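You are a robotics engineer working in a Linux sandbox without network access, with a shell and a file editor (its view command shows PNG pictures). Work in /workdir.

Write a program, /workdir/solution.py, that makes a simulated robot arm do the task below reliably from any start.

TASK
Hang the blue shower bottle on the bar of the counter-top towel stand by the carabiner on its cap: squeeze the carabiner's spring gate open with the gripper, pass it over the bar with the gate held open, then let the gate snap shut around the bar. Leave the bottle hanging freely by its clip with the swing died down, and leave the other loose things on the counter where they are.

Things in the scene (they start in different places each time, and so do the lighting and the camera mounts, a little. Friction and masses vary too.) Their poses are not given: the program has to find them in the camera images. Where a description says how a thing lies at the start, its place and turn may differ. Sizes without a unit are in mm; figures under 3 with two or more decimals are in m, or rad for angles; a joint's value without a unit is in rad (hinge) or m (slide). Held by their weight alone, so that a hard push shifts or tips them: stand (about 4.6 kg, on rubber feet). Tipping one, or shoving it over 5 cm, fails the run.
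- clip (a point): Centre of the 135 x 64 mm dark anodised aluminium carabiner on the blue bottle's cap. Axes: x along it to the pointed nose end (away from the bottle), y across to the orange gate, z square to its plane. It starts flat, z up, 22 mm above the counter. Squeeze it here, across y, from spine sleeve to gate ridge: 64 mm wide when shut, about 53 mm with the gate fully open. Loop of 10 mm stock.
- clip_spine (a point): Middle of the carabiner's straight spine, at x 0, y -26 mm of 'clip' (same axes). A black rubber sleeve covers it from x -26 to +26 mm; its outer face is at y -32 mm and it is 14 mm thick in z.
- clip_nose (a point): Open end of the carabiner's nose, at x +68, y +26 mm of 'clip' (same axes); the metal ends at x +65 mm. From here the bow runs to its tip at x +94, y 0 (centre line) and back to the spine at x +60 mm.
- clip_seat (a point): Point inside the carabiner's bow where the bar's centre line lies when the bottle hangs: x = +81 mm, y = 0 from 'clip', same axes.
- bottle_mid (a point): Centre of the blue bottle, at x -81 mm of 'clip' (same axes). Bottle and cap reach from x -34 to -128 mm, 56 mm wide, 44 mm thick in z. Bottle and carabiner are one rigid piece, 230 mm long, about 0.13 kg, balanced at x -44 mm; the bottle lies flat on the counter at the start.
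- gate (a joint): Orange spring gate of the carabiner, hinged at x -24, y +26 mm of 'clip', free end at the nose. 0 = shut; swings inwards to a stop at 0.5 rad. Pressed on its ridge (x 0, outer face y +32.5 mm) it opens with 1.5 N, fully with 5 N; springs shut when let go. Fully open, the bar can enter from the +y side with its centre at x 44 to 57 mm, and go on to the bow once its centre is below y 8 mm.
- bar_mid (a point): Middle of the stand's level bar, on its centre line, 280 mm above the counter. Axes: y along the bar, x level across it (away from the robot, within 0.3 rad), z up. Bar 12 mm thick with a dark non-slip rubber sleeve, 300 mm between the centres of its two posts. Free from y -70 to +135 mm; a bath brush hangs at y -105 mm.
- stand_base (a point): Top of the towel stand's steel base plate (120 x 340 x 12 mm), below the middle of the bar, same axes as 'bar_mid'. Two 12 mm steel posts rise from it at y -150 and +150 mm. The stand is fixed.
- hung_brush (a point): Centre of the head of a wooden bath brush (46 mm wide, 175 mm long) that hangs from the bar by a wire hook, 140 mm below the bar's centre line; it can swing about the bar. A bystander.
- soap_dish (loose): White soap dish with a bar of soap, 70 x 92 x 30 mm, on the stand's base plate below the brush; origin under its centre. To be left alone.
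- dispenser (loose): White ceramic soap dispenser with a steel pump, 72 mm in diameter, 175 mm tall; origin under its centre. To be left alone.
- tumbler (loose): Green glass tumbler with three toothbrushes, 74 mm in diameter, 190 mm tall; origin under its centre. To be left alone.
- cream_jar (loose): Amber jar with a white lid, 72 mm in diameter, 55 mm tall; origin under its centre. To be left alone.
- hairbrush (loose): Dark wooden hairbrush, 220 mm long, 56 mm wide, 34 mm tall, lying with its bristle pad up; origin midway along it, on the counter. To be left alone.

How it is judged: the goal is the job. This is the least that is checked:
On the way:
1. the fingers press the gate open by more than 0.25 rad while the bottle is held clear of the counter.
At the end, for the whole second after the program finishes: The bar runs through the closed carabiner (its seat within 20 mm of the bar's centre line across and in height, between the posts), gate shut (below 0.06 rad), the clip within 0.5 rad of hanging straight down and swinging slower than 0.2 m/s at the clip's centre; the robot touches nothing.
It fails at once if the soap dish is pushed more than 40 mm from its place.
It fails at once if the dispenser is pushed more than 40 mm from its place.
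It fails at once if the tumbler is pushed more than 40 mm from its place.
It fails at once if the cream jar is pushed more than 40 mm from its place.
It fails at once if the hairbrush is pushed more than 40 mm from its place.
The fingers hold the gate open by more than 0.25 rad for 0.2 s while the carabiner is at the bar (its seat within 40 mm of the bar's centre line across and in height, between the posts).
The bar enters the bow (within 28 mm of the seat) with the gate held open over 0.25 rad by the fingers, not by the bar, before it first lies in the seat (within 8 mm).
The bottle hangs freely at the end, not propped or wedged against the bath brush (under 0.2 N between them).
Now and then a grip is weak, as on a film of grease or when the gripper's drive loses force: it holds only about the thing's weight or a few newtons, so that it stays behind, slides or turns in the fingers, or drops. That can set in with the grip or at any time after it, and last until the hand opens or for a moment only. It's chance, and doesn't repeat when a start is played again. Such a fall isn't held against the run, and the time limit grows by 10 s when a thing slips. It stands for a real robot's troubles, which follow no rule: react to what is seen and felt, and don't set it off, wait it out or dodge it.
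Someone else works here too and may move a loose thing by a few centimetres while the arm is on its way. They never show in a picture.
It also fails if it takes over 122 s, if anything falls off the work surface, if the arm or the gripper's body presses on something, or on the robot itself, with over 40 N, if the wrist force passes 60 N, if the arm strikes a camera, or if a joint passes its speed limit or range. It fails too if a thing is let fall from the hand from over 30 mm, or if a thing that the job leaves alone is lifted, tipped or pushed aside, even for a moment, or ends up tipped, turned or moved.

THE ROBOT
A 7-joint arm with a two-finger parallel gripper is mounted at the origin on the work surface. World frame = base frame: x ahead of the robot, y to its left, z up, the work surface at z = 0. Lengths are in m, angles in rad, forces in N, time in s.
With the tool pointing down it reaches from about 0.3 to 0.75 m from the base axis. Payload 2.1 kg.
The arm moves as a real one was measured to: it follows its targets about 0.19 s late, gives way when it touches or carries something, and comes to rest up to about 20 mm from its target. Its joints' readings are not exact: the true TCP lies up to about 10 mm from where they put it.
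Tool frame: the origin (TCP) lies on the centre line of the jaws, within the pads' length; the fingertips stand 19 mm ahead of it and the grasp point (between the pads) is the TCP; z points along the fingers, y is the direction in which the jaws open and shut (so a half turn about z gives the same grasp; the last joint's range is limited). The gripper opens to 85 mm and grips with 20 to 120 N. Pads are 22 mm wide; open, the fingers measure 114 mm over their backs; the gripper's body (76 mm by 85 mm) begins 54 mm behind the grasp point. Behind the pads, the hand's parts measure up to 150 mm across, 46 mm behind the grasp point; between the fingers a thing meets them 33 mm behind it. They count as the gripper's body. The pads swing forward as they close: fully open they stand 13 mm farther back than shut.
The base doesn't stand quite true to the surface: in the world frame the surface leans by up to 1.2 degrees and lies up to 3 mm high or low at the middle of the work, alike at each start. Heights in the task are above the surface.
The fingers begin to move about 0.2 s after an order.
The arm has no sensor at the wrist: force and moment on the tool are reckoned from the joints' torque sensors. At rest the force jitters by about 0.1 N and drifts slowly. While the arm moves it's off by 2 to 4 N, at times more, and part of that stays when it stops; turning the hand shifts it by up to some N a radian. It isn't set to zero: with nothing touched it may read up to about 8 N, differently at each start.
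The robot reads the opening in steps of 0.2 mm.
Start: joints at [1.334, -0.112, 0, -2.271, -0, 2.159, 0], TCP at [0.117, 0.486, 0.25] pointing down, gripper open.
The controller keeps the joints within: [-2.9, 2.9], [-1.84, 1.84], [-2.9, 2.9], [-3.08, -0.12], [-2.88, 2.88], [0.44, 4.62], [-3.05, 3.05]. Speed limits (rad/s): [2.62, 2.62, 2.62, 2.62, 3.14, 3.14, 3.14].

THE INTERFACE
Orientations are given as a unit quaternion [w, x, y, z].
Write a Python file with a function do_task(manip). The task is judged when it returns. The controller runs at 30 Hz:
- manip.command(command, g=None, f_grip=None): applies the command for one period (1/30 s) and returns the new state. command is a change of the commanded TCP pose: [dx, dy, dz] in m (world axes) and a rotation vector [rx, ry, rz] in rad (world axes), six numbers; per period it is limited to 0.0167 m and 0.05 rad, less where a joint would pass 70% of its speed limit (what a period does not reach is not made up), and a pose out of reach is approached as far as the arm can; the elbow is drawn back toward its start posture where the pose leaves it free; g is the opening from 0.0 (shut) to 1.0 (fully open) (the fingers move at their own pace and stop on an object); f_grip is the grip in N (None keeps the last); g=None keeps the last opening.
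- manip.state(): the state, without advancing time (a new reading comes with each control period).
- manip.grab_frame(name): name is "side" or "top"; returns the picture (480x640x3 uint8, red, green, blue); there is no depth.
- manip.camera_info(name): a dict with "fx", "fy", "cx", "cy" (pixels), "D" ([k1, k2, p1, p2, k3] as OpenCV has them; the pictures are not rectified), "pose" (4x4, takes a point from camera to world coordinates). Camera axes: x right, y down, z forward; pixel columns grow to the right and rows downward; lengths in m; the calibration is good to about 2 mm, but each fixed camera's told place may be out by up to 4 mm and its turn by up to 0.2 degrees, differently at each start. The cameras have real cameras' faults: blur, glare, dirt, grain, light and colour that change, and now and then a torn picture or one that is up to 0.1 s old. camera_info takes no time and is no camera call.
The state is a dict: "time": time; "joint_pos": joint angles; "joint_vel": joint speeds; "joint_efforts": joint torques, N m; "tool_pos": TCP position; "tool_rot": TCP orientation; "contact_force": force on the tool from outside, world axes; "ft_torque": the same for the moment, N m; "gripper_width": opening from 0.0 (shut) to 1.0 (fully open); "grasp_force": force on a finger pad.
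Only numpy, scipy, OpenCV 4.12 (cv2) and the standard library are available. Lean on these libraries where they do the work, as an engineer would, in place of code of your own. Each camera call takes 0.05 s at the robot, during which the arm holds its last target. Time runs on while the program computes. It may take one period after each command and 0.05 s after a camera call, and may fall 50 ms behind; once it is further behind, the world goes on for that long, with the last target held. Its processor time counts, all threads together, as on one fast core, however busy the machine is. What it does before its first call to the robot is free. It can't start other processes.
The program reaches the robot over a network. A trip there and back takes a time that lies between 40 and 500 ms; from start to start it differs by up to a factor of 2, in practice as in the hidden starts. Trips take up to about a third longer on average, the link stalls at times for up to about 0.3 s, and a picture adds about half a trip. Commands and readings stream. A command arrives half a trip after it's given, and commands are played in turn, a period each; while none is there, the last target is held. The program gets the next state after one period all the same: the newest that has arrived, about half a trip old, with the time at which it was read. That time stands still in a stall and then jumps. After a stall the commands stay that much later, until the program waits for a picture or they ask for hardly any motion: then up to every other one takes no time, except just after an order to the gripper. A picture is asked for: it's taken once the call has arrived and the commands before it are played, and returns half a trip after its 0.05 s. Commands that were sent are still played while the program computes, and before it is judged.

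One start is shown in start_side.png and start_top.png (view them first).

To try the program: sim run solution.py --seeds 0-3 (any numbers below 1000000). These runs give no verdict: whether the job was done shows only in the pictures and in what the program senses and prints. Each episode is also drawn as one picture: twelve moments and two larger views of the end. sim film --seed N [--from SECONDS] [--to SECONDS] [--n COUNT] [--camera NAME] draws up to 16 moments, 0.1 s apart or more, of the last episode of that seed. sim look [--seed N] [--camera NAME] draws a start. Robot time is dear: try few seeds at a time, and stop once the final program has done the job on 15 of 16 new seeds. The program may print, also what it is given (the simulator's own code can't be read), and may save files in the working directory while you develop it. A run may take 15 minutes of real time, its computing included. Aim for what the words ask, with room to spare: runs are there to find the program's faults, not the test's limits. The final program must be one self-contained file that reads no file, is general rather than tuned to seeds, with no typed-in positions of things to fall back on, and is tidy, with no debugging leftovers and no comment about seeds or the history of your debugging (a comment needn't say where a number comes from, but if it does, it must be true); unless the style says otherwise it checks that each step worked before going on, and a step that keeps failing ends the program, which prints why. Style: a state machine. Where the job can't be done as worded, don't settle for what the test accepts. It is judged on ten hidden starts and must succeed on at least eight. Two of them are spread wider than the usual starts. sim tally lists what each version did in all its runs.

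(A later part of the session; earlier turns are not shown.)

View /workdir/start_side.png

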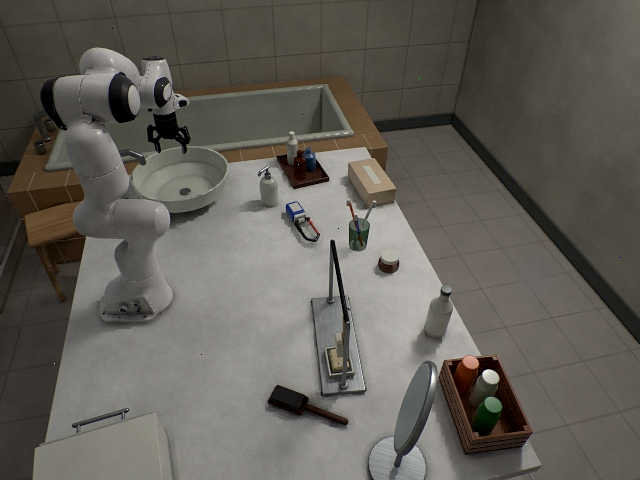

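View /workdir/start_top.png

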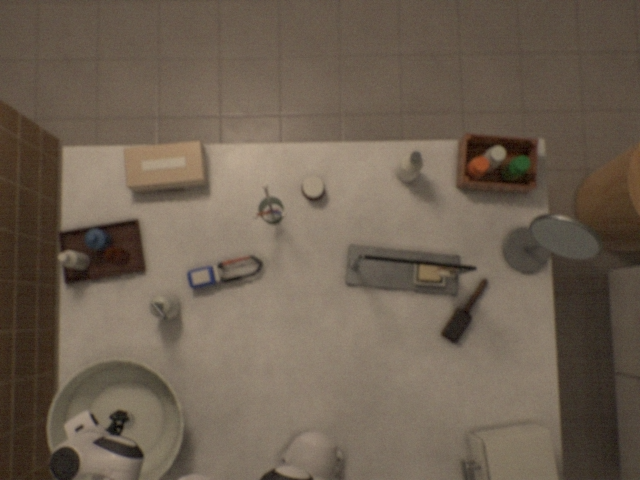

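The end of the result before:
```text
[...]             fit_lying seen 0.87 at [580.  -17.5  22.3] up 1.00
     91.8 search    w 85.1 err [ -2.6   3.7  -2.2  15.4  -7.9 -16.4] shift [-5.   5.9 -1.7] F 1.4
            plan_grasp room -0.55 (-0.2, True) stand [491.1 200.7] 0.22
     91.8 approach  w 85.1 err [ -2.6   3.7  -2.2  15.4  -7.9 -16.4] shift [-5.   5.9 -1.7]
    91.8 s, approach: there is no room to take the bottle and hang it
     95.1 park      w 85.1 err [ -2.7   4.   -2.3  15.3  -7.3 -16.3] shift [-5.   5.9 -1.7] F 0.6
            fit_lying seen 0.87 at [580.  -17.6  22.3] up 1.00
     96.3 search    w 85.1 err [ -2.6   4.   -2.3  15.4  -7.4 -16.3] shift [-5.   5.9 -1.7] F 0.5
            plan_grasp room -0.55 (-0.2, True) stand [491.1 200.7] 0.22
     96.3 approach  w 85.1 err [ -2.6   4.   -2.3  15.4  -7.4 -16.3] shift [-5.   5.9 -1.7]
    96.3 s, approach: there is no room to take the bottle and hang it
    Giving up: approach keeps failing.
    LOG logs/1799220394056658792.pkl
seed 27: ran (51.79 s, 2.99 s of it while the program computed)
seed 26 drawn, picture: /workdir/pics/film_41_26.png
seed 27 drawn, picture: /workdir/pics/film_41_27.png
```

```bash
cd /workdir && export OMP_NUM_THREADS=1 OPENBLAS_NUM_THREADS=1 && cat dev.py | head -40; cat > a9.py <<'E'
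from show import *
np.set_printoptions(precision=1,suppress=True,linewidth=220)
seed=sys.argv[1]; L=load(seed); G=L["notes"][-1][1]
for n in L["notes"][:-1]:
    if n[0] in sys.argv[2].split(","):
        s=n[5]; S=s["stand"]
        print(n[0],"tilt",s["tilt"])
        for k in range(n[1],n[2],int(sys.argv[3]) if len(sys.argv)>3 else 4):
            c,g,st=L["log"][k]; T=pose(pos=G[k][2])@tp(st)
            C=inv(S)@T@(nominal_grip(s["tilt"],s["turned"],s["clip"][2,2]<0))
            pts=apply(C,[(.097,0,0),(-.128,0,0)])*1e3
            print(f"{st['time']:.2f} tool {(inv(S)@T)[:3,3]*1e3} nose {pts[0]} foot {pts[1]} F {st['contact_force']} push {norm(st['contact_force']-G[k][4]):.1f} w {st['gripper_width']*85:.1f}")
E
python3 a9.py 26 carry 4; sim film --seed 26 --from 18.5 --to 23 --n 12 --camera side
```

```text
import pickle,time,numpy as np,cv2
from solution import *
cv2.setNumThreads(1)
np.set_printoptions(precision=3,suppress=True,linewidth=220,legacy="1.25")
def tp(s): return pose(Rotation.from_quat(s["tool_rot"],scalar_first=True).as_matrix(),s["tool_pos"])
def overlay(c,frame,parts,k=3,size=170,centre=None,draw=True):
    rgb=cv2.remap(frame,*c.maps,cv2.INTER_CUBIC).astype(np.float32); rgb=rgb/np.median(rgb[200:350,200:400],(0,1))
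    uv=c.project(np.vstack([p for _,p,_ in parts]) if centre is None else [centre]); m=((uv.min(0)+uv.max(0))/2).astype(int)
    u0,v0=np.clip(m-size//2,0,(640-size,480-size))
    im=(rgb[v0:v0+size,u0:u0+size,::-1].clip(0)**.8*190).clip(0,255).astype(np.uint8)
    im=cv2.resize(im,None,fx=k,fy=k,interpolation=cv2.INTER_CUBIC)
    for n,p,r in parts*draw:
        uv=(c.project(p)-(u0,v0)+.5)*k-.5; rr=r*c.scale(p.mean(0))*k
        a=np.linspace(0,6.28,16); pts=(uv[:,None]+rr*np.c_[np.cos(a),np.sin(a)]).reshape(-1,2)
        cv2.polylines(im,[cv2.convexHull(np.int32(pts*16))],True,(0,255,0) if n not in("hand","wrist") else (0,255,255),1,cv2.LINE_AA,4)
    return im
def sheet(ims,n,name="pics/z.png"):
    ims=list(ims)+[np.zeros_like(ims[0])]*(-len(ims)%n)
    cv2.imwrite(name,np.vstack([np.hstack(ims[i:i+n]) for i in range(0,len(ims),n)]))
carry tilt 0.3
18.35 tool [  34.8 -291.3   21. ] nose [  86.2 -209.3   11.4] foot [ -43.6 -392.4   27. ] F [ 1.6  0.2 -1.6] push 0.1 w 50.1
18.48 tool [  34.8 -291.3   21. ] nose [  86.2 -209.3   11.4] foot [ -43.6 -392.4   27. ] F [ 1.5  0.2 -1.6] push 0.2 w 50.1
18.62 tool [  34.8 -291.4   21. ] nose [  86.2 -209.3   11.4] foot [ -43.6 -392.5   27. ] F [ 1.6  0.2 -1.8] push 0.3 w 50.1
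18.73 tool [  34.6 -291.3   20.9] nose [  86.1 -209.2   11.3] foot [ -43.7 -392.4   26.9] F [ 2.5  0.5 -0.8] push 1.2 w 50.1
18.87 tool [  34.6 -291.2   20.9] nose [  86.  -209.1   11.3] foot [ -43.8 -392.3   26.9] F [ 1.9  0.1 -0.8] push 0.8 w 50.1
19.01 tool [  34.3 -290.9   23. ] nose [  85.7 -208.8   13.4] foot [ -44.  -392.    29.1] F [ 1.3  0.2 -4.2] push 2.7 w 50.1
19.15 tool [  35.  -290.2   37. ] nose [  86.2 -208.    27.7] foot [ -43.2 -391.4   42.8] F [ 0.7 -0.1 -5.7] push 4.2 w 50.1
19.27 tool [  36.7 -290.2   60.2] nose [  87.9 -208.    51.2] foot [ -41.5 -391.5   65.5] F [ 0.2 -0.6 -3.3] push 2.4 w 50.1
19.40 tool [  37.  -289.6   94.7] nose [  88.1 -207.3   86.1] foot [ -41.  -391.1   99.6] F [ 1.   0.2 -4.2] push 2.7 w 50.1
19.53 tool [  35.6 -288.4  136. ] nose [  86.6 -206.   127.7] foot [ -42.3 -390.   140.5] F [ 0.9  0.4 -3.5] push 2.0 w 50.1
19.67 tool [  33.6 -287.3  179.3] nose [  84.5 -204.8  171.1] foot [ -44.1 -389.   183.6] F [-0.2 -0.2 -3.6] push 2.3 w 50.1
19.81 tool [  31.3 -286.7  223.8] nose [  82.1 -204.2  215.7] foot [ -46.3 -388.5  228.1] F [ 1.1 -0.3 -3. ] push 0.7 w 50.1
19.95 tool [  28.2 -285.9  264.8] nose [  79.4 -203.6  256. ] foot [ -49.8 -387.3  269.8] F [ 2.6 -0.6 -2.2] push 1.5 w 50.1
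20.07 tool [  22.7 -282.1  292.3] nose [  75.2 -200.9  281.2] foot [ -57.1 -381.9  300.6] F [ 2.3 -1.3 -2. ] push 0.8 w 50.1
20.20 tool [  15.6 -270.2  308.5] nose [  70.3 -191.3  292.5] foot [ -67.2 -366.7  323.5] F [ 1.4 -2.5 -2. ] push 1.5 w 50.1
20.34 tool [   8.5 -244.6  315.3] nose [  66.6 -170.5  290.7] foot [ -78.6 -334.6  341.7] F [ 1.9 -2.6 -1.3] push 0.7 w 50.1
20.48 tool [  -2.  -211.5  310.4] nose [  59.4 -144.3  276.1] foot [ -93.3 -292.3  349.7] F [ 1.9 -1.4 -1.7] push 0.9 w 50.1
20.62 tool [ -16.8 -178.7  303.6] nose [  48.4 -121.3  259.7] foot [-112.7 -246.1  355.1] F [ 8.  -2.4 -3.6] push 6.4 w 50.1
20.73 tool [ -27.4 -163.1  304.5] nose [  41.7 -115.7  255.1] foot [-127.9 -217.5  362.3] F [11.5 -6.5  3.1] push 11.3 w 49.8
20.87 tool [ -39.6 -150.5  312.6] nose [  34.8 -114.8  261.1] foot [-146.  -189.8  372. ] F [ 5.8 -3.7  2.5] push 4.8 w 49.8
21.01 tool [ -53.2 -127.   314.6] nose [  26.3 -101.7  264.6] foot [-165.4 -153.2  370.6] F [ 9.9 -3.4  1.6] push 6.7 w 49.8
21.15 tool [ -63.6 -107.8  316. ] nose [ 21.4 -91.9 271.5] foot [-181.7 -122.4  363.4] F [13.3 -2.9 -0.9] push 9.1 w 49.8
21.27 tool [-74.3 -96.8 314.7] nose [ 14.8 -87.6 276.7] foot [-196.5 -103.3  352.5] F [12.1 -4.6 -1.8] push 7.8 w 49.8
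21.39 tool [-84.8 -88.2 313. ] nose [  7.5 -83.7 282.5] foot [-209.9  -89.1  340.4] F [12.2 -4.1 -4.7] push 8.6 w 49.8
21.54 tool [-98.7 -79.3 309.4] nose [ -3.5 -79.  289.6] foot [-226.1  -75.6  322. ] F [12.8 -5.9 -7. ] push 10.6 w 49.8
21.68 tool [-108.6  -71.7  307.4] nose [-11.8 -72.7 297.1] foot [-236.6  -66.8  307.1] F [10.2 -5.3 -7.5] push 9.0 w 49.8
21.80 tool [-115.9  -67.2  305.7] nose [-18.7 -68.4 302.4] foot [-243.5  -62.3  296. ] F [10.1 -4.3 -8.4] push 9.5 w 49.8
21.93 tool [-120.8  -64.8  303.6] nose [-23.5 -65.9 304.6] foot [-247.9  -60.4  288.4] F [11.5 -4.2 -8.6] push 10.5 w 49.8
22.07 tool [-123.2  -65.2  301.7] nose [-26.  -66.1 304.4] foot [-250.   -60.9  284.2] F [11.9 -5.  -7.9] push 10.4 w 49.8
carry tilt 0.3
60.83 tool [  46.5 -242.6   26.5] nose [   7.3 -154.1   17.1] foot [  86.6 -364.1   32. ] F [1.  1.4 1.4] push 0.3 w 49.6
60.92 tool [  46.5 -242.6   26.5] nose [   7.2 -154.1   17.1] foot [  86.6 -364.1   32. ] F [1.2 1.5 1.3] push 0.3 w 49.6
61.09 tool [  46.5 -242.6   26.5] nose [   7.2 -154.1   17.2] foot [  86.6 -364.1   31.9] F [1.4 1.7 1.2] push 0.6 w 49.6
61.22 tool [  46.5 -242.6   26.5] nose [   7.2 -154.1   17.2] foot [  86.6 -364.1   31.9] F [1.4 1.6 1. ] push 0.7 w 49.6
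61.35 tool [  46.5 -242.7   26.6] nose [   7.2 -154.2   17.3] foot [  86.6 -364.2   31.9] F [1.2 2.1 0.9] push 0.8 w 49.6
61.48 tool [  47.  -243.3   27. ] nose [   7.8 -154.7   17.7] foot [  86.9 -364.8   32.4] F [ 0.9  3.7 -2.2] push 4.2 w 49.6
61.61 tool [  49.6 -244.9   31.8] nose [  10.8 -156.2   22.4] foot [  89.2 -366.6   37.4] F [-0.   4.3 -4.9] push 7.0 w 49.6
61.74 tool [  51.8 -246.2   50.7] nose [  12.8 -157.5   42. ] foot [  91.6 -367.9   55.3] F [-2.2  5.1 -6.4] push 9.1 w 49.6
61.88 tool [  52.1 -246.5   86.4] nose [  12.5 -158.    78.9] foot [  92.5 -368.    89.3] F [-4.3  7.7 -7.2] push 11.9 w 49.6
62.01 tool [  52.  -246.7  125.5] nose [  12.2 -158.2  118.5] foot [  92.8 -368.   127.8] F [-3.   6.9 -5.7] push 9.8 w 49.6
62.14 tool [  51.7 -246.8  169.2] nose [  11.8 -158.4  162.2] foot [  92.5 -368.2  171.6] F [-3.3  5.3 -5.7] push 9.0 w 49.6
62.27 tool [  51.3 -247.1  212.2] nose [  11.5 -158.5  205. ] foot [  92.  -368.4  214.7] F [-2.5  6.7 -4.5] push 8.1 w 49.6
62.42 tool [  50.9 -247.3  256.2] nose [  11.3 -158.7  248.9] foot [  91.5 -368.7  258.9] F [-1.7  6.1 -5.6] push 7.8 w 49.6
62.55 tool [  49.1 -245.4  294.5] nose [   9.7 -156.8  287.6] foot [  89.4 -367.   296.8] F [ -3.9  12.5 -12.1] push 16.2 w 49.4
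62.68 tool [  45.3 -236.2  319.5] nose [   7.1 -146.9  313.6] foot [  83.8 -358.4  320.7] F [ -4.9  12.1 -16.5] push 19.0 w 49.1
62.82 tool [  43.4 -228.9  331. ] nose [   8.6 -138.3  323.5] foot [  77.  -352.4  334.9] F [ -3.1  11.1 -21.2] push 21.7 w 48.7
62.95 tool [  42.2 -225.3  335.4] nose [  13.4 -133.3  322.7] foot [  67.5 -350.3  346.8] F [ -1.6   5.1 -19.3] push 17.9 w 48.7
63.06 tool [  39.8 -221.3  339.9] nose [  17.6 -128.4  321.3] foot [  55.9 -346.8  359.8] F [  2.4   2.8 -18.4] push 17.0 w 48.7
63.20 tool [  35.9 -214.6  346.4] nose [  23.9 -122.4  317.9] foot [  38.1 -338.2  379.9] F [  4.4  -1.  -15.4] push 14.8 w 48.7
63.35 tool [  29.8 -205.7  352.8] nose [  29.4 -116.7  313.4] foot [  16.7 -323.7  400.7] F [  7.9  -4.4 -13.4] push 15.4 w 48.7
63.49 tool [  23.3 -195.6  357.9] nose [  34.2 -112.2  309.1] foot [  -4.7 -305.2  418. ] F [ 10.2  -5.8 -12.5] push 16.0 w 48.7
63.62 tool [  16.9 -186.1  361.5] nose [  37.8 -109.2  305.6] foot [ -24.  -286.1  430.2] F [ 11.1  -7.  -11.2] push 15.5 w 48.7
63.75 tool [   8.  -175.2  364.4] nose [  39.1 -106.6  302.8] foot [ -46.  -263.4  440. ] F [ 11.8  -8.5 -10.7] push 15.8 w 48.7
63.88 tool [  -1.9 -163.9  366.2] nose [  38.4 -103.8  301.2] foot [ -67.6 -240.2  445.4] F [11.5 -8.7 -9.6] push 14.4 w 48.7
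64.02 tool [ -14.  -150.6  366.9] nose [  36.5 -100.7  300.4] foot [ -92.2 -213.   446.9] F [ 12.8  -8.6 -10.4] push 14.5 w 48.7
64.14 tool [ -25.  -138.9  366.4] nose [ 34.  -97.8 300.9] foot [-113.5 -189.3  444. ] F [ 12.4  -9.1 -10.5] push 13.6 w 48.7
64.28 tool [ -37.2 -126.3  364. ] nose [ 30.3 -94.1 301.8] foot [-135.8 -164.8  436. ] F [ 11.6  -7.  -11.4] push 11.0 w 48.7
64.40 tool [ -48.6 -114.   360.4] nose [ 26.3 -89.3 303.4] foot [-155.6 -142.7  424.5] F [ 11.4  -6.8 -13.1] push 10.6 w 48.7
64.54 tool [ -61.5 -101.3  355.2] nose [ 20.7 -84.  306.1] foot [-176.7 -120.4  407.9] F [ 10.1  -5.6 -14.3] push 9.0 w 48.7
64.66 tool [-72.  -92.2 350.4] nose [ 15.3 -80.1 309.3] foot [-192.5 -104.6  391.9] F [  8.9  -6.7 -14.6] push 8.7 w 48.6
64.83 tool [-86.2 -81.1 343. ] nose [  6.7 -74.7 315.2] foot [-212.1  -86.   366.2] F [  9.4  -5.4 -16.6] push 9.6 w 48.6
64.95 tool [-96.3 -74.8 336.6] nose [ -0.7 -71.5 319.2] foot [-224.   -75.9  345.8] F [  9.8  -6.5 -14.6] push 8.8 w 48.6
65.08 tool [-104.3  -71.3  329.7] nose [ -7.4 -69.9 321.9] foot [-232.3  -70.   326.1] F [  9.2  -6.  -10.9] push 6.1 w 48.6
65.22 tool [-110.4  -69.6  322.4] nose [-13.1 -69.2 323. ] foot [-237.6  -67.3  307.7] F [10.4 -6.4 -7.6] push 6.9 w 48.6
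65.35 tool [-112.9  -69.5  317.1] nose [-15.7 -69.3 322.3] foot [-239.2  -67.1  296.3] F [11.7 -5.5 -3.8] push 8.8 w 48.6
65.47 tool [-112.9  -69.7  314.6] nose [-15.9 -69.4 321.9] foot [-238.8  -67.5  291. ] F [11.7 -4.8 -3. ] push 9.1 w 48.6
65.62 tool [-112.5  -69.7  314.2] nose [-15.6 -69.4 322.2] foot [-238.2  -67.5  289.7] F [10.7 -4.6 -3.4] push 8.0 w 48.6
picture: /workdir/pics/part_3_26.png
```

```bash
cd /workdir && export OMP_NUM_THREADS=1 OPENBLAS_NUM_THREADS=1 && cat > a10.py <<'E'
from show import *
np.set_printoptions(precision=1,suppress=True,linewidth=220)
for seed in sys.argv[1].split(","):
  L=load(seed); G=L["notes"][-1][1]
  for n in L["notes"][:-1]:
    if n[0] in sys.argv[2].split(",") and n[2]>n[1]:
        s=n[5]; sp=s["spheres"].copy(); sp[:,4]=.001
        st=[L["log"][k][2] for k in range(n[1],n[2])]
        F=link_frames([x["joint_pos"] for x in st]); F[:,:,:3,3]+=s["shift"]
        g=nominal_grip(s["tilt"],s["turned"],s["clip"][2,2]<0)
        out={}
        if n[0] in("carry","put_down"):
          out["loop"]=Obstacles.gap(F[:,TOOL]@g,*box((-34,99),(-32,32),(-7,7),7),sp)
          out["body"]=Obstacles.gap(F[:,TOOL]@g,*box((-129,-34),(-28,28),(-22,22),10),sp)
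        out["hand"]=np.min([Obstacles.gap(F[:,l],p,r,sp) for l,p,r in hand_solids(st[-1]["gripper_width"]*.085)],0)
        out["arm"]=np.min([Obstacles.gap(F[:,l],p,r,sp) for l,p,r in ARM_SOLIDS],0)
        f=np.array([x["contact_force"] for x in st]); push=norm(f-np.array([G[k][4] for k in range(n[1],n[2])]),axis=1)
        print(seed,n[0],{k:f"{v.min():.0f}@{st[v.argmin()]['time']:.1f}" for k,v in out.items()},f"push {push.max():.1f}@{st[push.argmax()]['time']:.1f} end {push[-1]:.1f}",s["hanging"] and s["hanging"]["side"])
E
python3 a10.py 20,21,22,23,24,25,26,27 approach,carry; python3 a9.py 22 carry 5
```

```text
20 approach {'hand': '129@5.1', 'arm': '178@6.8'} push 6.1@6.1 end 4.6 None
20 carry {'loop': '-13@22.4', 'body': '111@22.4', 'hand': '63@22.4', 'arm': '58@23.0'} push 7.2@22.5 end 3.7 -1
21 approach {'hand': '21@6.1', 'arm': '141@8.2'} push 3.5@7.5 end 1.9 None
21 carry {'loop': '24@25.9', 'body': '70@24.2', 'hand': '91@24.6', 'arm': '115@20.9'} push 3.6@25.5 end 2.5 1
22 approach {'hand': '102@5.9', 'arm': '116@6.4'} push 3.0@5.4 end 1.6 None
22 carry {'loop': '-11@22.8', 'body': '48@20.7', 'hand': '62@22.6', 'arm': '59@23.4'} push 13.1@23.0 end 2.4 -1
23 approach {'hand': '85@5.9', 'arm': '185@5.6'} push 5.8@6.9 end 3.6 None
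23 carry {'loop': '-6@23.8', 'body': '114@23.8', 'hand': '49@23.7', 'arm': '127@23.8'} push 5.0@24.2 end 3.4 1
24 approach {'hand': '118@6.0', 'arm': '177@5.9'} push 3.5@3.6 end 0.6 None
24 carry {'loop': '-13@22.0', 'body': '74@19.2', 'hand': '55@21.1', 'arm': '60@22.3'} push 11.8@22.0 end 2.6 -1
25 approach {'hand': '28@4.7', 'arm': '196@4.4'} push 3.9@7.0 end 1.6 None
25 carry {'loop': '28@25.4', 'body': '85@23.6', 'hand': '99@25.4', 'arm': '156@25.4'} push 3.4@24.8 end 1.2 1
26 approach {'hand': '18@4.3', 'arm': '89@6.7'} push 3.4@2.9 end 1.3 None
26 carry {'loop': '-24@20.9', 'body': '63@20.7', 'hand': '12@20.7', 'arm': '34@18.8'} push 11.6@20.7 end 10.8 1
26 approach {'hand': '24@51.3', 'arm': '76@53.7'} push 3.7@53.0 end 1.3 1
26 carry {'loop': '1@64.7', 'body': '99@63.9', 'hand': '59@63.8', 'arm': '16@60.9'} push 21.7@62.8 end 8.0 1
27 approach {'hand': '108@5.7', 'arm': '115@6.3'} push 4.0@5.5 end 2.1 None
27 carry {'loop': '12@22.1', 'body': '75@22.0', 'hand': '27@22.1', 'arm': '87@19.7'} push 4.1@20.4 end 1.8 1
carry tilt 0
19.47 tool [157.8 255.8  23. ] nose [ 68.2 289.8  12.8] foot [273.  198.3  29.7] F [-0.3  1.3 -3.3] push 0.2 w 49.4
19.68 tool [157.8 255.8  23. ] nose [ 68.2 289.8  12.8] foot [273.  198.3  29.7] F [-0.3  1.4 -3.4] push 0.2 w 49.4
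19.82 tool [157.8 255.8  23. ] nose [ 68.2 289.8  12.8] foot [273.1 198.3  29.7] F [-0.4  1.4 -3.4] push 0.2 w 49.4
20.02 tool [157.5 255.8  22.8] nose [ 67.8 289.8  12.7] foot [272.7 198.4  29.4] F [-0.5  1.1 -2.3] push 1.2 w 49.4
20.18 tool [157.6 255.7  23.2] nose [ 68.  289.7  13. ] foot [272.9 198.3  29.8] F [-0.7  0.8 -4.5] push 1.2 w 49.4
20.35 tool [155.8 255.8  30. ] nose [ 66.1 289.8  20.6] foot [271.1 198.4  35.5] F [-0.5 -0.2 -6.5] push 3.3 w 49.4
20.51 tool [155.4 256.1  54.4] nose [ 65.6 290.2  45.5] foot [270.7 198.7  59.1] F [ 0.3  0.5 -7.5] push 4.1 w 49.4
20.66 tool [155.2 256.5  96.4] nose [ 65.4 290.5  87.8] foot [270.6 199.2 100.9] F [-0.1  1.2 -6. ] push 2.4 w 49.4
20.82 tool [154.1 256.7 150.3] nose [ 64.3 290.6 141.3] foot [269.5 199.4 155.1] F [-1.   0.2 -6.2] push 2.6 w 49.4
21.01 tool [150.9 256.7 206. ] nose [ 61.1 290.5 197.1] foot [266.4 199.5 210.8] F [-1.1  0.7 -5.9] push 1.5 w 49.4
21.18 tool [148.6 256.3 250.3] nose [ 58.7 290.  241. ] foot [264.1 199.2 255.5] F [-0.   0.8 -4.6] push 0.7 w 49.4
21.34 tool [144.2 250.8 280.9] nose [ 53.9 283.6 272.2] foot [260.3 194.9 285.6] F [-0.8  1.7 -4.9] push 1.0 w 49.4
21.46 tool [139.2 239.7 297.8] nose [ 48.3 270.9 289.9] foot [256.1 185.5 302.3] F [-0.7  1.3 -4.1] push 0.5 w 49.4
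21.67 tool [123.1 203.2 306.1] nose [ 30.7 229.9 300.8] foot [242.3 154.  309. ] F [-1.3  0.7 -3.4] push 1.6 w 49.4
21.84 tool [110.1 161.8 297.7] nose [ 16.3 184.2 296.9] foot [231.3 117.9 297.2] F [-1.3  1.3 -4.4] push 0.7 w 49.4
22.01 tool [101.1 120.8 288.6] nose [  6.6 139.4 293.2] foot [223.8  81.8 283.3] F [-0.9  0.8 -3.8] push 0.6 w 49.4
22.13 tool [ 95.3  90.9 286.6] nose [  0.6 106.9 295.5] foot [218.9  55.4 277.5] F [-1.1 -0.3 -6. ] push 1.8 w 49.4
22.33 tool [ 89.   46.9 294.1] nose [ -5.3  59.4 309.6] foot [213.4  16.7 278.7] F [-1.2 -0.3 -4.8] push 1.0 w 49.4
22.51 tool [ 88.1  17.1 303.7] nose [ -5.5  27.2 324.5] foot [212.7  -9.1 283.3] F [-2.1 -0.5 -3.3] push 2.1 w 49.4
22.68 tool [ 88.8   0.2 298. ] nose [ -4.1   9.1 322.2] foot [213.3 -23.7 274.1] F [-0.8 -0.6 -3.3] push 1.8 w 49.4
22.84 tool [ 87.6  -6.7 273.7] nose [ -4.5   2.6 300.6] foot [211.5 -30.6 246.9] F [ 1.2 -2.1  2.5] push 7.9 w 49.4
23.00 tool [ 91.9  -7.9 248.8] nose [  0.5   0.4 278.1] foot [215.5 -30.  219.1] F [ 5.7 -2.1  6.4] push 13.1 w 49.4
23.17 tool [ 93.3  -5.2 212.4] nose [  1.5   2.8 240.8] foot [217.1 -27.1 184. ] F [-0.7 -1.3 -4.2] push 1.9 w 49.4
23.33 tool [ 89.   -7.3 186.6] nose [ -2.6   1.6 215.4] foot [212.6 -30.1 157.8] F [-1.2 -1.2 -4.1] push 1.9 w 49.4
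```

```bash
cd /workdir && cp solution.py sol_v41.py && python3 - <<'E'
s=open("solution.py").read()
def rep(a,b,n=1):
    global s
    assert s.count(a)==n,(a,s.count(a)); s=s.replace(a,b)
rep('''def hand_solids(width):''','''# The same around the bottle and the carabiner, in the clip's frame.
BODY_SOLID = box((-129, -34), (-28, 28), (-22, 22), 10)
LOOP_SOLID = box((-34, 99), (-32, 32), (-10, 10), 10)


def hand_solids(width):''')
rep('''box((5, 80), (5, 80), (55, 110), 22))]


# The same''','''box((5, 80), (5, 80), (55, 110), 22))]

# The same''')
rep('''        self.spheres = np.float32(np.vstack(rows))
''','''        self.stand, self.spheres = stand, np.float32(np.vstack(rows))
''')
a=s.index("    def room(self, q, width, grips=()):"); b=s.index("def plan_hanging")
s=s[:a]+'''    def rooms(self, q, width, held):
        """The room of the joints, of each part of arm and hand, and of each held solid, per posture."""
        frames = link_frames(q)
        rooms = [np.minimum(q - JOINT_LOW, JOINT_HIGH - q).min(1) / .15 - .3]
        for link, points, radius in ARM_SOLIDS + hand_solids(width):
            spheres = np.vstack([self.spheres, self.column]) if link > 4 else self.spheres
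            rooms.append(self.gap(frames[:, link], points, radius + .005 * (link < TOOL), spheres))
            if link < TOOL:
                rooms.append((apply(frames[:, link], points)[..., 2].min(1) - radius - .11) / .04)
        return np.array(rooms + [self.gap(frames[:, TOOL] @ grip, *solid, self.spheres) for grip, solid in held])

    def room(self, q, width, held=()):
        return self.rooms(q, width, held).min(0)

    def room_at(self, tools, width, held=()):
        q, reached = solve_joints(tools)
        return np.where(reached, self.room(q, width, held), -5), q

    def risk(self, q, width, held):
        """Per posture: about 1 where something touches, and falling off quickly with more room."""
        return np.exp(-3 * self.rooms(q, width, held).clip(-1)).sum(0)

    def away_from_bar(self, point):
        x, y, _ = apply(inv(self.stand), [point])[0]
        outward = np.array([x, y - np.clip(y, -.15, .15), 0])
        return self.stand[:3, :3] @ outward / (norm(outward) + 1e-6)


'''+s[b:]
rep("SQUEEZED, [grip])\n    q = q.reshape","SQUEEZED, [(grip, BODY_SOLID)])\n    q = q.reshape")
a=s.index("def plan_transit"); b=s.index("def plan_laying_down")
s=s[:a]+'''def plan_transit(start, goal, obstacles, width, grips):
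    """Tool poses from start to goal: clear of the stand, up, across in joint space, down and in."""
    if norm(pose_error(goal, start) * [1, 1, 0, .3, .3, .3]) < .06:
        return [goal]
    held = list(itertools.product(grips, (BODY_SOLID, LOOP_SOLID)))

    def above(tool, height):
        return raised(tool, max(0, height - tool[2, 3]))

    def clear_of_stand(tool):
        aside = .08 * obstacles.away_from_bar(tool[:3, 3])
        options = [tool, backed_off(tool, .06), backed_off(tool, .12), above(pose(pos=aside) @ tool, .1)]
        q, reached = solve_joints(np.concatenate(
            [np.r_[np.linspace(tool, T, 4), np.linspace(T, above(T, .38), 14)] for T in options]))
        risks = (obstacles.risk(q, width, held) + 10 * ~reached).reshape(len(options), -1).sum(1)
        return options[np.argmin(risks + [0, .1, .2, .1])]

    ends = clear_of_stand(start), clear_of_stand(goal)
    plans = []
    for height in (.36, .4, .44, .48, .52):
        q, reached = solve_joints([start, *(above(T, height) for T in ends), goal])
        q[:2, 6], q[:1:-1, 6] = np.unwrap(q[:2, 6]), np.unwrap(q[:1:-1, 6])
        across = np.linspace(q[1], q[2], 30)
        plans.append((obstacles.risk(across, width, held).sum() + 10 * (~reached).sum() + height, across))
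    across = min(plans, key=lambda plan: plan[0])[1]
    return [ends[0], *link_frames(across)[:, TOOL], ends[1], goal]


'''+s[b:]
open("solution.py","w").write(s)
E
cat t_plan.py; python3 -c "
import pickle; d=pickle.load(open('logs/scenes.pkl','rb')); print(type(d),len(d)); print(d[0] if isinstance(d,list) else list(d.items())[0])"
```

```text
from dev import *
R=pickle.load(open("logs/scenes.pkl","rb"))
for fd in (0,1):
  for i,(S,B,U) in R.items():
    if fd: B=B@FACE_DOWN
    O=Obstacles(S,U); t=time.process_time()
    room,tilt,tu=plan_grasp(B,S,O); t1=time.process_time()
    G=nominal_grip(tilt,tu,fd); h,r,m,q=plan_hanging(S,O,G,fd); t2=time.process_time()
    p=plan_transit(B@inv(G),h.clip(S,STAGE)@inv(G),O,SQUEEZED,(G,)); t3=time.process_time()
    print(i,f"room {room:.2f} tilt {tilt} {tu}",tuple(vars(h).values()),f"{r:.2f}","top",round(max(T[2,3] for T in p),2),f"{t1-t:.2f} {t2-t1:.2f} {t3-t2:.2f}")
<class 'dict'> 18
(0, (array([[ 0.93266762, -0.36023671,  0.01899013,  0.40204397],
       [ 0.36010247,  0.93285713,  0.01018802, -0.19533335],
       [-0.02138517, -0.00266364,  0.99976776,  0.0035201 ],
       [ 0.        ,  0.        ,  0.        ,  1.        ]]), array([[-0.8254918 , -0.56418993,  0.01590605,  0.60498243],
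       [ 0.56436486, -0.82546422,  0.01005646,  0.2824726 ],
       [ 0.00745612,  0.01727834,  0.99982292,  0.01746415],
       [ 0.        ,  0.        ,  0.        ,  1.        ]]), array([[ 0.5078985 ,  0.45593656, -0.00468725],
       [ 0.79188999,  0.10793124, -0.00575118]])))
```

```bash
cd /workdir && export OMP_NUM_THREADS=1 OPENBLAS_NUM_THREADS=1 && cat > t_transit.py <<'E'
from show import *
R=pickle.load(open("logs/scenes.pkl","rb"))
R={i:(S,B,Obstacles(S,U)) for i,(S,B,U) in R.items()}
for seed in range(20,28):
    s=[n for n in load(seed)["notes"] if n[0]=="sight"][0][5]; O=Obstacles(s["stand"],[]); O.spheres=s["spheres"]; R[seed]=(s["stand"],s["clip"],O)
class Fake(Arm):
    def __init__(s,g): s.goal=g; s.out=[]
    def step(s,goal,*a): s.goal=goal; s.out.append(goal)
def run(a,b,O,w,grips):
    t=time.process_time(); p=plan_transit(a,b,O,w,grips); t=time.process_time()-t
    f=Fake(a); f.glide(p,.3,1.1); q,ok=solve_joints(f.out)
    O2=Obstacles(O.stand,[]); O2.spheres=O.spheres.copy(); O2.spheres[:,4]=.001; O2.column[:,4]=.001
    F=link_frames(q)
    r=[min(O2.gap(F[:,TOOL]@g,*S,O2.spheres).min() for g in grips) for S in (LOOP_SOLID,BODY_SOLID)] if grips else []
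    r+=[min(O2.gap(F[:,l],p_,r_,O2.spheres).min() for l,p_,r_ in X) for X in (hand_solids(w),ARM_SOLIDS)]
    return f"{np.round(r).astype(int)} top {max(T[2,3] for T in p):.2f} steps {norm(p[0][:3,3]-a[:3,3])*1e3:.0f},{norm(p[-2][:3,3]-b[:3,3])*1e3:.0f} {len(f.out)/30:.1f}s cpu {t:.2f} {'' if ok.all() else 'UNREACH'} jv {np.abs(np.diff(np.unwrap(q,axis=0),axis=0)*30/[2.62,2.62,2.62,2.62,3.14,3.14,3.14]).max():.2f}"
for fd in eval(sys.argv[1]):
  for i,(S,B,O) in R.items():
    if fd: B=B@FACE_DOWN
    room,tilt,tu=plan_grasp(B,S,O)
    G=nominal_grip(tilt,tu,fd); h,r,m,q=plan_hanging(S,O,G,fd)
    print(i,f"room {room:.2f} side {h.side:2d}","| appr",run(link_frames(HOME)[0,TOOL],raised(B@inv(nominal_grip(tilt,tu,fd,OPEN)),HOVER),O,OPEN,()),"| carry",run(B@inv(G),h.clip(S,STAGE)@inv(G),O,SQUEEZED,(G,)))
E
python3 t_transit.py "(0,1)"
```

```text
0 room 1.07 side -1 | appr [117 172] top 0.37 steps 0,0 3.6s cpu 0.05  jv 0.22 | carry [33 79 87 59] top 0.36 steps 60,80 4.1s cpu 0.05  jv 0.30
1 room 1.09 side  1 | appr [59 95] top 0.36 steps 0,0 4.8s cpu 0.05  jv 0.23 | carry [ 26 103  62  59] top 0.40 steps 0,0 3.3s cpu 0.05  jv 0.38
2 room 0.93 side  1 | appr [66 95] top 0.37 steps 0,0 4.7s cpu 0.05  jv 0.22 | carry [26 58 54 40] top 0.40 steps 0,0 3.3s cpu 0.05  jv 0.33
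3 room 1.09 side  1 | appr [157 140] top 0.36 steps 0,0 4.3s cpu 0.05  jv 0.25 | carry [ 26  47  51 151] top 0.37 steps 0,0 3.6s cpu 0.05  jv 0.31
4 room 1.08 side  1 | appr [ 60 210] top 0.36 steps 0,0 4.9s cpu 0.05  jv 0.29 | carry [ 26 133  91 155] top 0.44 steps 0,0 5.0s cpu 0.05  jv 0.47
5 room 0.94 side  1 | appr [ 57 148] top 0.36 steps 0,0 4.8s cpu 0.05  jv 0.26 | carry [ 26  59  77 113] top 0.40 steps 0,0 4.0s cpu 0.05  jv 0.30
6 room 0.77 side  1 | appr [ 64 139] top 0.37 steps 0,0 3.5s cpu 0.05  jv 0.22 | carry [30 76 64 67] top 0.41 steps 112,0 4.0s cpu 0.05  jv 0.32
7 room 0.79 side  1 | appr [86 76] top 0.37 steps 0,0 3.9s cpu 0.05  jv 0.22 | carry [26 50 51  8] top 0.37 steps 120,60 3.1s cpu 0.05  jv 0.35
8 room 1.09 side  1 | appr [ 59 217] top 0.36 steps 0,0 4.5s cpu 0.05  jv 0.30 | carry [ 26 133  91 155] top 0.44 steps 0,0 4.7s cpu 0.05  jv 0.51
9 room 0.68 side  1 | appr [71 94] top 0.37 steps 0,0 5.1s cpu 0.04  jv 0.24 | carry [30 47 70 66] top 0.41 steps 120,120 4.7s cpu 0.05  jv 0.33
10 room 1.09 side  1 | appr [ 58 209] top 0.36 steps 0,0 5.2s cpu 0.04  jv 0.23 | carry [ 26  70  71 155] top 0.40 steps 0,0 4.0s cpu 0.05  jv 0.24
11 room 0.58 side  1 | appr [ 54 207] top 0.36 steps 0,0 4.7s cpu 0.05  jv 0.23 | carry [ 26  88  60 135] top 0.40 steps 0,0 3.8s cpu 0.05  jv 0.39
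12 room 0.92 side  1 | appr [ 64 232] top 0.37 steps 0,0 5.0s cpu 0.04  jv 0.22 | carry [ 26  65  58 155] top 0.40 steps 0,0 3.9s cpu 0.05  jv 0.34
13 room 0.92 side  1 | appr [158 201] top 0.37 steps 0,0 3.8s cpu 0.05  jv 0.22 | carry [ 30  57  53 141] top 0.38 steps 0,0 3.6s cpu 0.05  jv 0.32
14 room 1.09 side  1 | appr [118 157] top 0.36 steps 0,0 4.5s cpu 0.04  jv 0.25 | carry [ 26  33  91 100] top 0.41 steps 0,0 4.2s cpu 0.05  jv 0.32
15 room 0.96 side  1 | appr [ 56 164] top 0.36 steps 0,0 5.0s cpu 0.05  jv 0.24 | carry [ 26  43  65 125] top 0.40 steps 0,0 4.1s cpu 0.05  jv 0.24
16 room 0.99 side  1 | appr [ 47 132] top 0.36 steps 0,60 3.1s cpu 0.05  jv 0.52 | carry [26 99 54 54] top 0.40 steps 120,0 4.9s cpu 0.05  jv 0.37
17 room 1.09 side  1 | appr [57 98] top 0.36 steps 0,0 4.5s cpu 0.05  jv 0.24 | carry [ 26 133  90  64] top 0.40 steps 0,0 3.1s cpu 0.05  jv 0.41
20 room 1.07 side -1 | appr [120 165] top 0.36 steps 0,0 4.1s cpu 0.05  jv 0.23 | carry [ 33 121  87  63] top 0.36 steps 120,80 4.4s cpu 0.05  jv 0.28
21 room 1.09 side  1 | appr [ 58 150] top 0.36 steps 0,0 5.0s cpu 0.04  jv 0.23 | carry [ 26  70  91 107] top 0.44 steps 0,0 4.3s cpu 0.05  jv 0.27
22 room 1.07 side -1 | appr [104 106] top 0.36 steps 0,0 3.9s cpu 0.04  jv 0.23 | carry [33 47 87 62] top 0.36 steps 0,80 3.7s cpu 0.04  jv 0.30
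23 room 0.52 side  1 | appr [ 91 204] top 0.36 steps 0,0 4.8s cpu 0.04  jv 0.23 | carry [ 26 133  86 135] top 0.40 steps 0,0 3.4s cpu 0.04  jv 0.39
24 room 1.07 side -1 | appr [141 191] top 0.36 steps 0,0 3.1s cpu 0.04  jv 0.25 | carry [33 73 87 63] top 0.36 steps 0,80 4.3s cpu 0.05  jv 0.26
25 room 1.09 side  1 | appr [ 65 226] top 0.37 steps 0,0 5.4s cpu 0.04  jv 0.22 | carry [ 26  43  67 155] top 0.40 steps 0,0 4.3s cpu 0.05  jv 0.25
26 room 0.70 side  1 | appr [53 97] top 0.36 steps 0,0 4.4s cpu 0.04  jv 0.23 | carry [ 26 133  91  54] top 0.44 steps 110,0 4.1s cpu 0.04  jv 0.49
27 room 1.09 side  1 | appr [137 133] top 0.36 steps 0,0 3.6s cpu 0.04  jv 0.23 | carry [ 26  80  47 102] top 0.36 steps 111,0 3.6s cpu 0.05  jv 0.25
0 room 0.92 side -1 | appr [117 172] top 0.37 steps 0,0 3.6s cpu 0.04  jv 0.22 | carry [ 30  79  92 103] top 0.36 steps 60,0 3.5s cpu 0.05  jv 0.28
1 room 0.88 side  1 | appr [59 95] top 0.36 steps 0,0 4.8s cpu 0.04  jv 0.23 | carry [34 93 66 53] top 0.44 steps 0,80 4.7s cpu 0.05  jv 0.32
2 room 0.93 side  1 | appr [66 95] top 0.37 steps 0,0 4.7s cpu 0.04  jv 0.22 | carry [34 80 66 34] top 0.44 steps 110,80 5.0s cpu 0.05  jv 0.35
3 room 0.93 side  1 | appr [157 140] top 0.36 steps 0,0 4.3s cpu 0.04  jv 0.25 | carry [ 21  57  58 102] top 0.38 steps 0,60 4.5s cpu 0.05  jv 0.40
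4 room 0.79 side  1 | appr [ 60 210] top 0.36 steps 0,0 4.9s cpu 0.04  jv 0.29 | carry [34 93 66 50] top 0.44 steps 0,80 6.0s cpu 0.05  jv 0.47
5 room 0.93 side  1 | appr [ 57 148] top 0.36 steps 0,0 4.8s cpu 0.04  jv 0.26 | carry [34 38 40 86] top 0.36 steps 0,80 4.8s cpu 0.05  jv 0.33
6 room 0.89 side -1 | appr [ 64 165] top 0.37 steps 0,0 4.8s cpu 0.04  jv 0.25 | carry [ 30 116  84 101] top 0.36 steps 0,0 4.1s cpu 0.05  jv 0.32
7 room 0.79 side -1 | appr [86 76] top 0.37 steps 0,0 3.9s cpu 0.04  jv 0.36 | carry [30 92 86 18] top 0.36 steps 120,0 4.2s cpu 0.05  jv 0.33
8 room 0.93 side  1 | appr [ 59 217] top 0.36 steps 0,0 4.5s cpu 0.04  jv 0.30 | carry [ 32  93  66 102] top 0.40 steps 0,80 5.5s cpu 0.05  jv 0.52
9 room 0.65 side -1 | appr [71 95] top 0.37 steps 0,0 4.0s cpu 0.04  jv 0.22 | carry [30 47 64 24] top 0.36 steps 120,0 2.9s cpu 0.05  jv 0.32
10 room 0.93 side  1 | appr [ 58 209] top 0.36 steps 0,0 5.2s cpu 0.04  jv 0.23 | carry [ 34  74  62 102] top 0.40 steps 0,80 5.0s cpu 0.04  jv 0.26
11 room -0.18 side  1 | appr [ 49 190] top 0.36 steps 0,0 4.7s cpu 0.05  jv 0.22 | carry [-2 14 -8 28] top 0.40 steps 108,60 5.2s cpu 0.05  jv 0.31
12 room 0.65 side  1 | appr [ 61 230] top 0.37 steps 0,0 5.0s cpu 0.05  jv 0.23 | carry [34 68 39 31] top 0.40 steps 0,80 4.9s cpu 0.05  jv 0.38
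13 room 0.92 side -1 | appr [158 201] top 0.37 steps 0,0 5.0s cpu 0.05  jv 0.25 | carry [ 30 113  92  98] top 0.36 steps 0,0 4.2s cpu 0.05  jv 0.33
14 room 0.93 side  1 | appr [118 157] top 0.36 steps 0,0 4.5s cpu 0.05  jv 0.25 | carry [ 34  33  66 102] top 0.47 steps 0,80 5.4s cpu 0.05  jv 0.39
15 room 0.80 side  1 | appr [ 56 164] top 0.36 steps 0,0 5.0s cpu 0.05  jv 0.24 | carry [34 39 55 59] top 0.40 steps 0,80 5.1s cpu 0.05  jv 0.26
16 room 0.93 side  1 | appr [ 47 132] top 0.36 steps 0,60 3.1s cpu 0.04  jv 0.52 | carry [34 93 65 63] top 0.37 steps 60,80 5.4s cpu 0.05  jv 0.50
17 room 0.93 side  1 | appr [57 98] top 0.36 steps 0,0 4.5s cpu 0.05  jv 0.24 | carry [33 93 66 63] top 0.44 steps 0,120 4.7s cpu 0.05  jv 0.33
20 room 0.92 side -1 | appr [120 165] top 0.36 steps 0,0 4.1s cpu 0.05  jv 0.23 | carry [ 30 136  92  99] top 0.36 steps 120,0 3.7s cpu 0.05  jv 0.27
21 room 0.87 side  1 | appr [ 58 150] top 0.36 steps 0,0 5.0s cpu 0.05  jv 0.23 | carry [34 46 66 56] top 0.44 steps 0,80 5.4s cpu 0.05  jv 0.28
22 room 0.92 side -1 | appr [104 106] top 0.36 steps 0,0 3.9s cpu 0.05  jv 0.23 | carry [30 47 92 68] top 0.36 steps 0,0 2.9s cpu 0.05  jv 0.34
23 room 0.24 side  1 | appr [ 91 204] top 0.36 steps 0,0 4.8s cpu 0.05  jv 0.23 | carry [33 93 39 13] top 0.36 steps 0,80 4.1s cpu 0.05  jv 0.41
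24 room 0.92 side -1 | appr [141 191] top 0.36 steps 0,0 3.1s cpu 0.05  jv 0.25 | carry [30 73 92 97] top 0.36 steps 0,0 3.7s cpu 0.05  jv 0.24
25 room 0.93 side  1 | appr [ 65 226] top 0.37 steps 0,0 5.4s cpu 0.05  jv 0.22 | carry [ 34  73  66 102] top 0.44 steps 0,80 5.6s cpu 0.05  jv 0.31
26 room 0.60 side  1 | appr [53 97] top 0.36 steps 0,0 4.4s cpu 0.05  jv 0.23 | carry [ 33 121  89  50] top 0.44 steps 110,80 5.4s cpu 0.05  jv 0.42
27 room 0.93 side  1 | appr [137 133] top 0.36 steps 0,0 3.6s cpu 0.04  jv 0.23 | carry [ 34  93  66 101] top 0.38 steps 111,80 4.4s cpu 0.05  jv 0.56
```

```bash
cd /workdir && export OMP_NUM_THREADS=1 OPENBLAS_NUM_THREADS=1 && cat > t7.py <<'E'
exec(open("t_transit.py").read().split("for fd in eval")[0])
S,B,O=R[7]; room,tilt,tu=plan_grasp(B,S,O); G=nominal_grip(tilt,tu,0); h,r,m,q=plan_hanging(S,O,G,0)
print(S[:3,3],inv(S)@B,tilt,h)
p=plan_transit(B@inv(G),h.clip(S,STAGE)@inv(G),O,SQUEEZED,(G,)); f=Fake(B@inv(G)); f.glide(p,.3,1.1); q,ok=solve_joints(f.out); F=link_frames(q)
sp=O.spheres.copy(); sp[:,4]=.001
for k in range(0,len(q),4):
    d=np.array([[O.gap(F[k:k+1,l],p_,r_,sp[j:j+1])[0] for j in range(len(sp))] for l,p_,r_ in ARM_SOLIDS]); i,j=np.unravel_index(d.argmin(),d.shape)
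    print(k,apply(inv(S),[f.out[k][:3,3]])[0],"solid",i,"sphere",apply(inv(S),[sp[j,:3]])[0],round(d.min()))
E
python3 t7.py
```

```text
[ 0.457 -0.074  0.001] [[ 0.839  0.543 -0.001  0.151]
 [-0.543  0.839 -0.001  0.224]
 [ 0.     0.001  1.     0.022]
 [ 0.     0.     0.     1.   ]] 0 Hanging(side=1, place=-0.02, twist=0.65, swing=0.15, lean=0, face_down=0)
0 [0.149 0.219 0.025] solid 6 sphere [-0.    0.15  0.28] 8
4 [0.148 0.219 0.029] solid 6 sphere [-0.    0.15  0.28] 8
8 [0.147 0.219 0.044] solid 6 sphere [-0.    0.15  0.28] 10
12 [0.146 0.22  0.069] solid 6 sphere [-0.    0.15  0.28] 20
16 [0.144 0.221 0.105] solid 6 sphere [-0.    0.15  0.28] 45
20 [0.142 0.222 0.145] solid 6 sphere [-0.    0.15  0.28] 78
24 [0.141 0.222 0.185] solid 6 sphere [-0.    0.15  0.28] 114
28 [0.14  0.222 0.225] solid 9 sphere [-0.    0.15  0.28] 142
32 [0.14  0.222 0.265] solid 9 sphere [-0.    0.15  0.28] 172
36 [0.138 0.221 0.304] solid 9 sphere [-0.    0.15  0.28] 203
40 [0.13  0.215 0.336] solid 8 sphere [-0.    0.15  0.28] 228
44 [0.113 0.202 0.357] solid 8 sphere [-0.    0.15  0.28] 240
48 [0.088 0.184 0.369] solid 8 sphere [-0.    0.15  0.28] 241
52 [0.057 0.161 0.371] solid 8 sphere [-0.    0.15  0.28] 235
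56 [0.025 0.136 0.371] solid 8 sphere [-0.    0.15  0.28] 226
60 [-0.006  0.111  0.37 ] solid 8 sphere [-0.    0.15  0.28] 216
64 [-0.036  0.084  0.368] solid 8 sphere [-0.    0.15  0.28] 208
68 [-0.064  0.057  0.365] solid 8 sphere [-0.    0.15  0.28] 199
72 [-0.091  0.028  0.361] solid 8 sphere [-0.    0.15  0.28] 192
76 [-0.11  -0.002  0.352] solid 8 sphere [-0.    0.15  0.28] 183
80 [-0.12  -0.029  0.341] solid 8 sphere [-0.    0.12  0.28] 174
84 [-0.122 -0.048  0.331] solid 8 sphere [-0.     0.105  0.28 ] 165
88 [-0.12  -0.059  0.323] solid 8 sphere [-0.    0.09  0.28] 157
```

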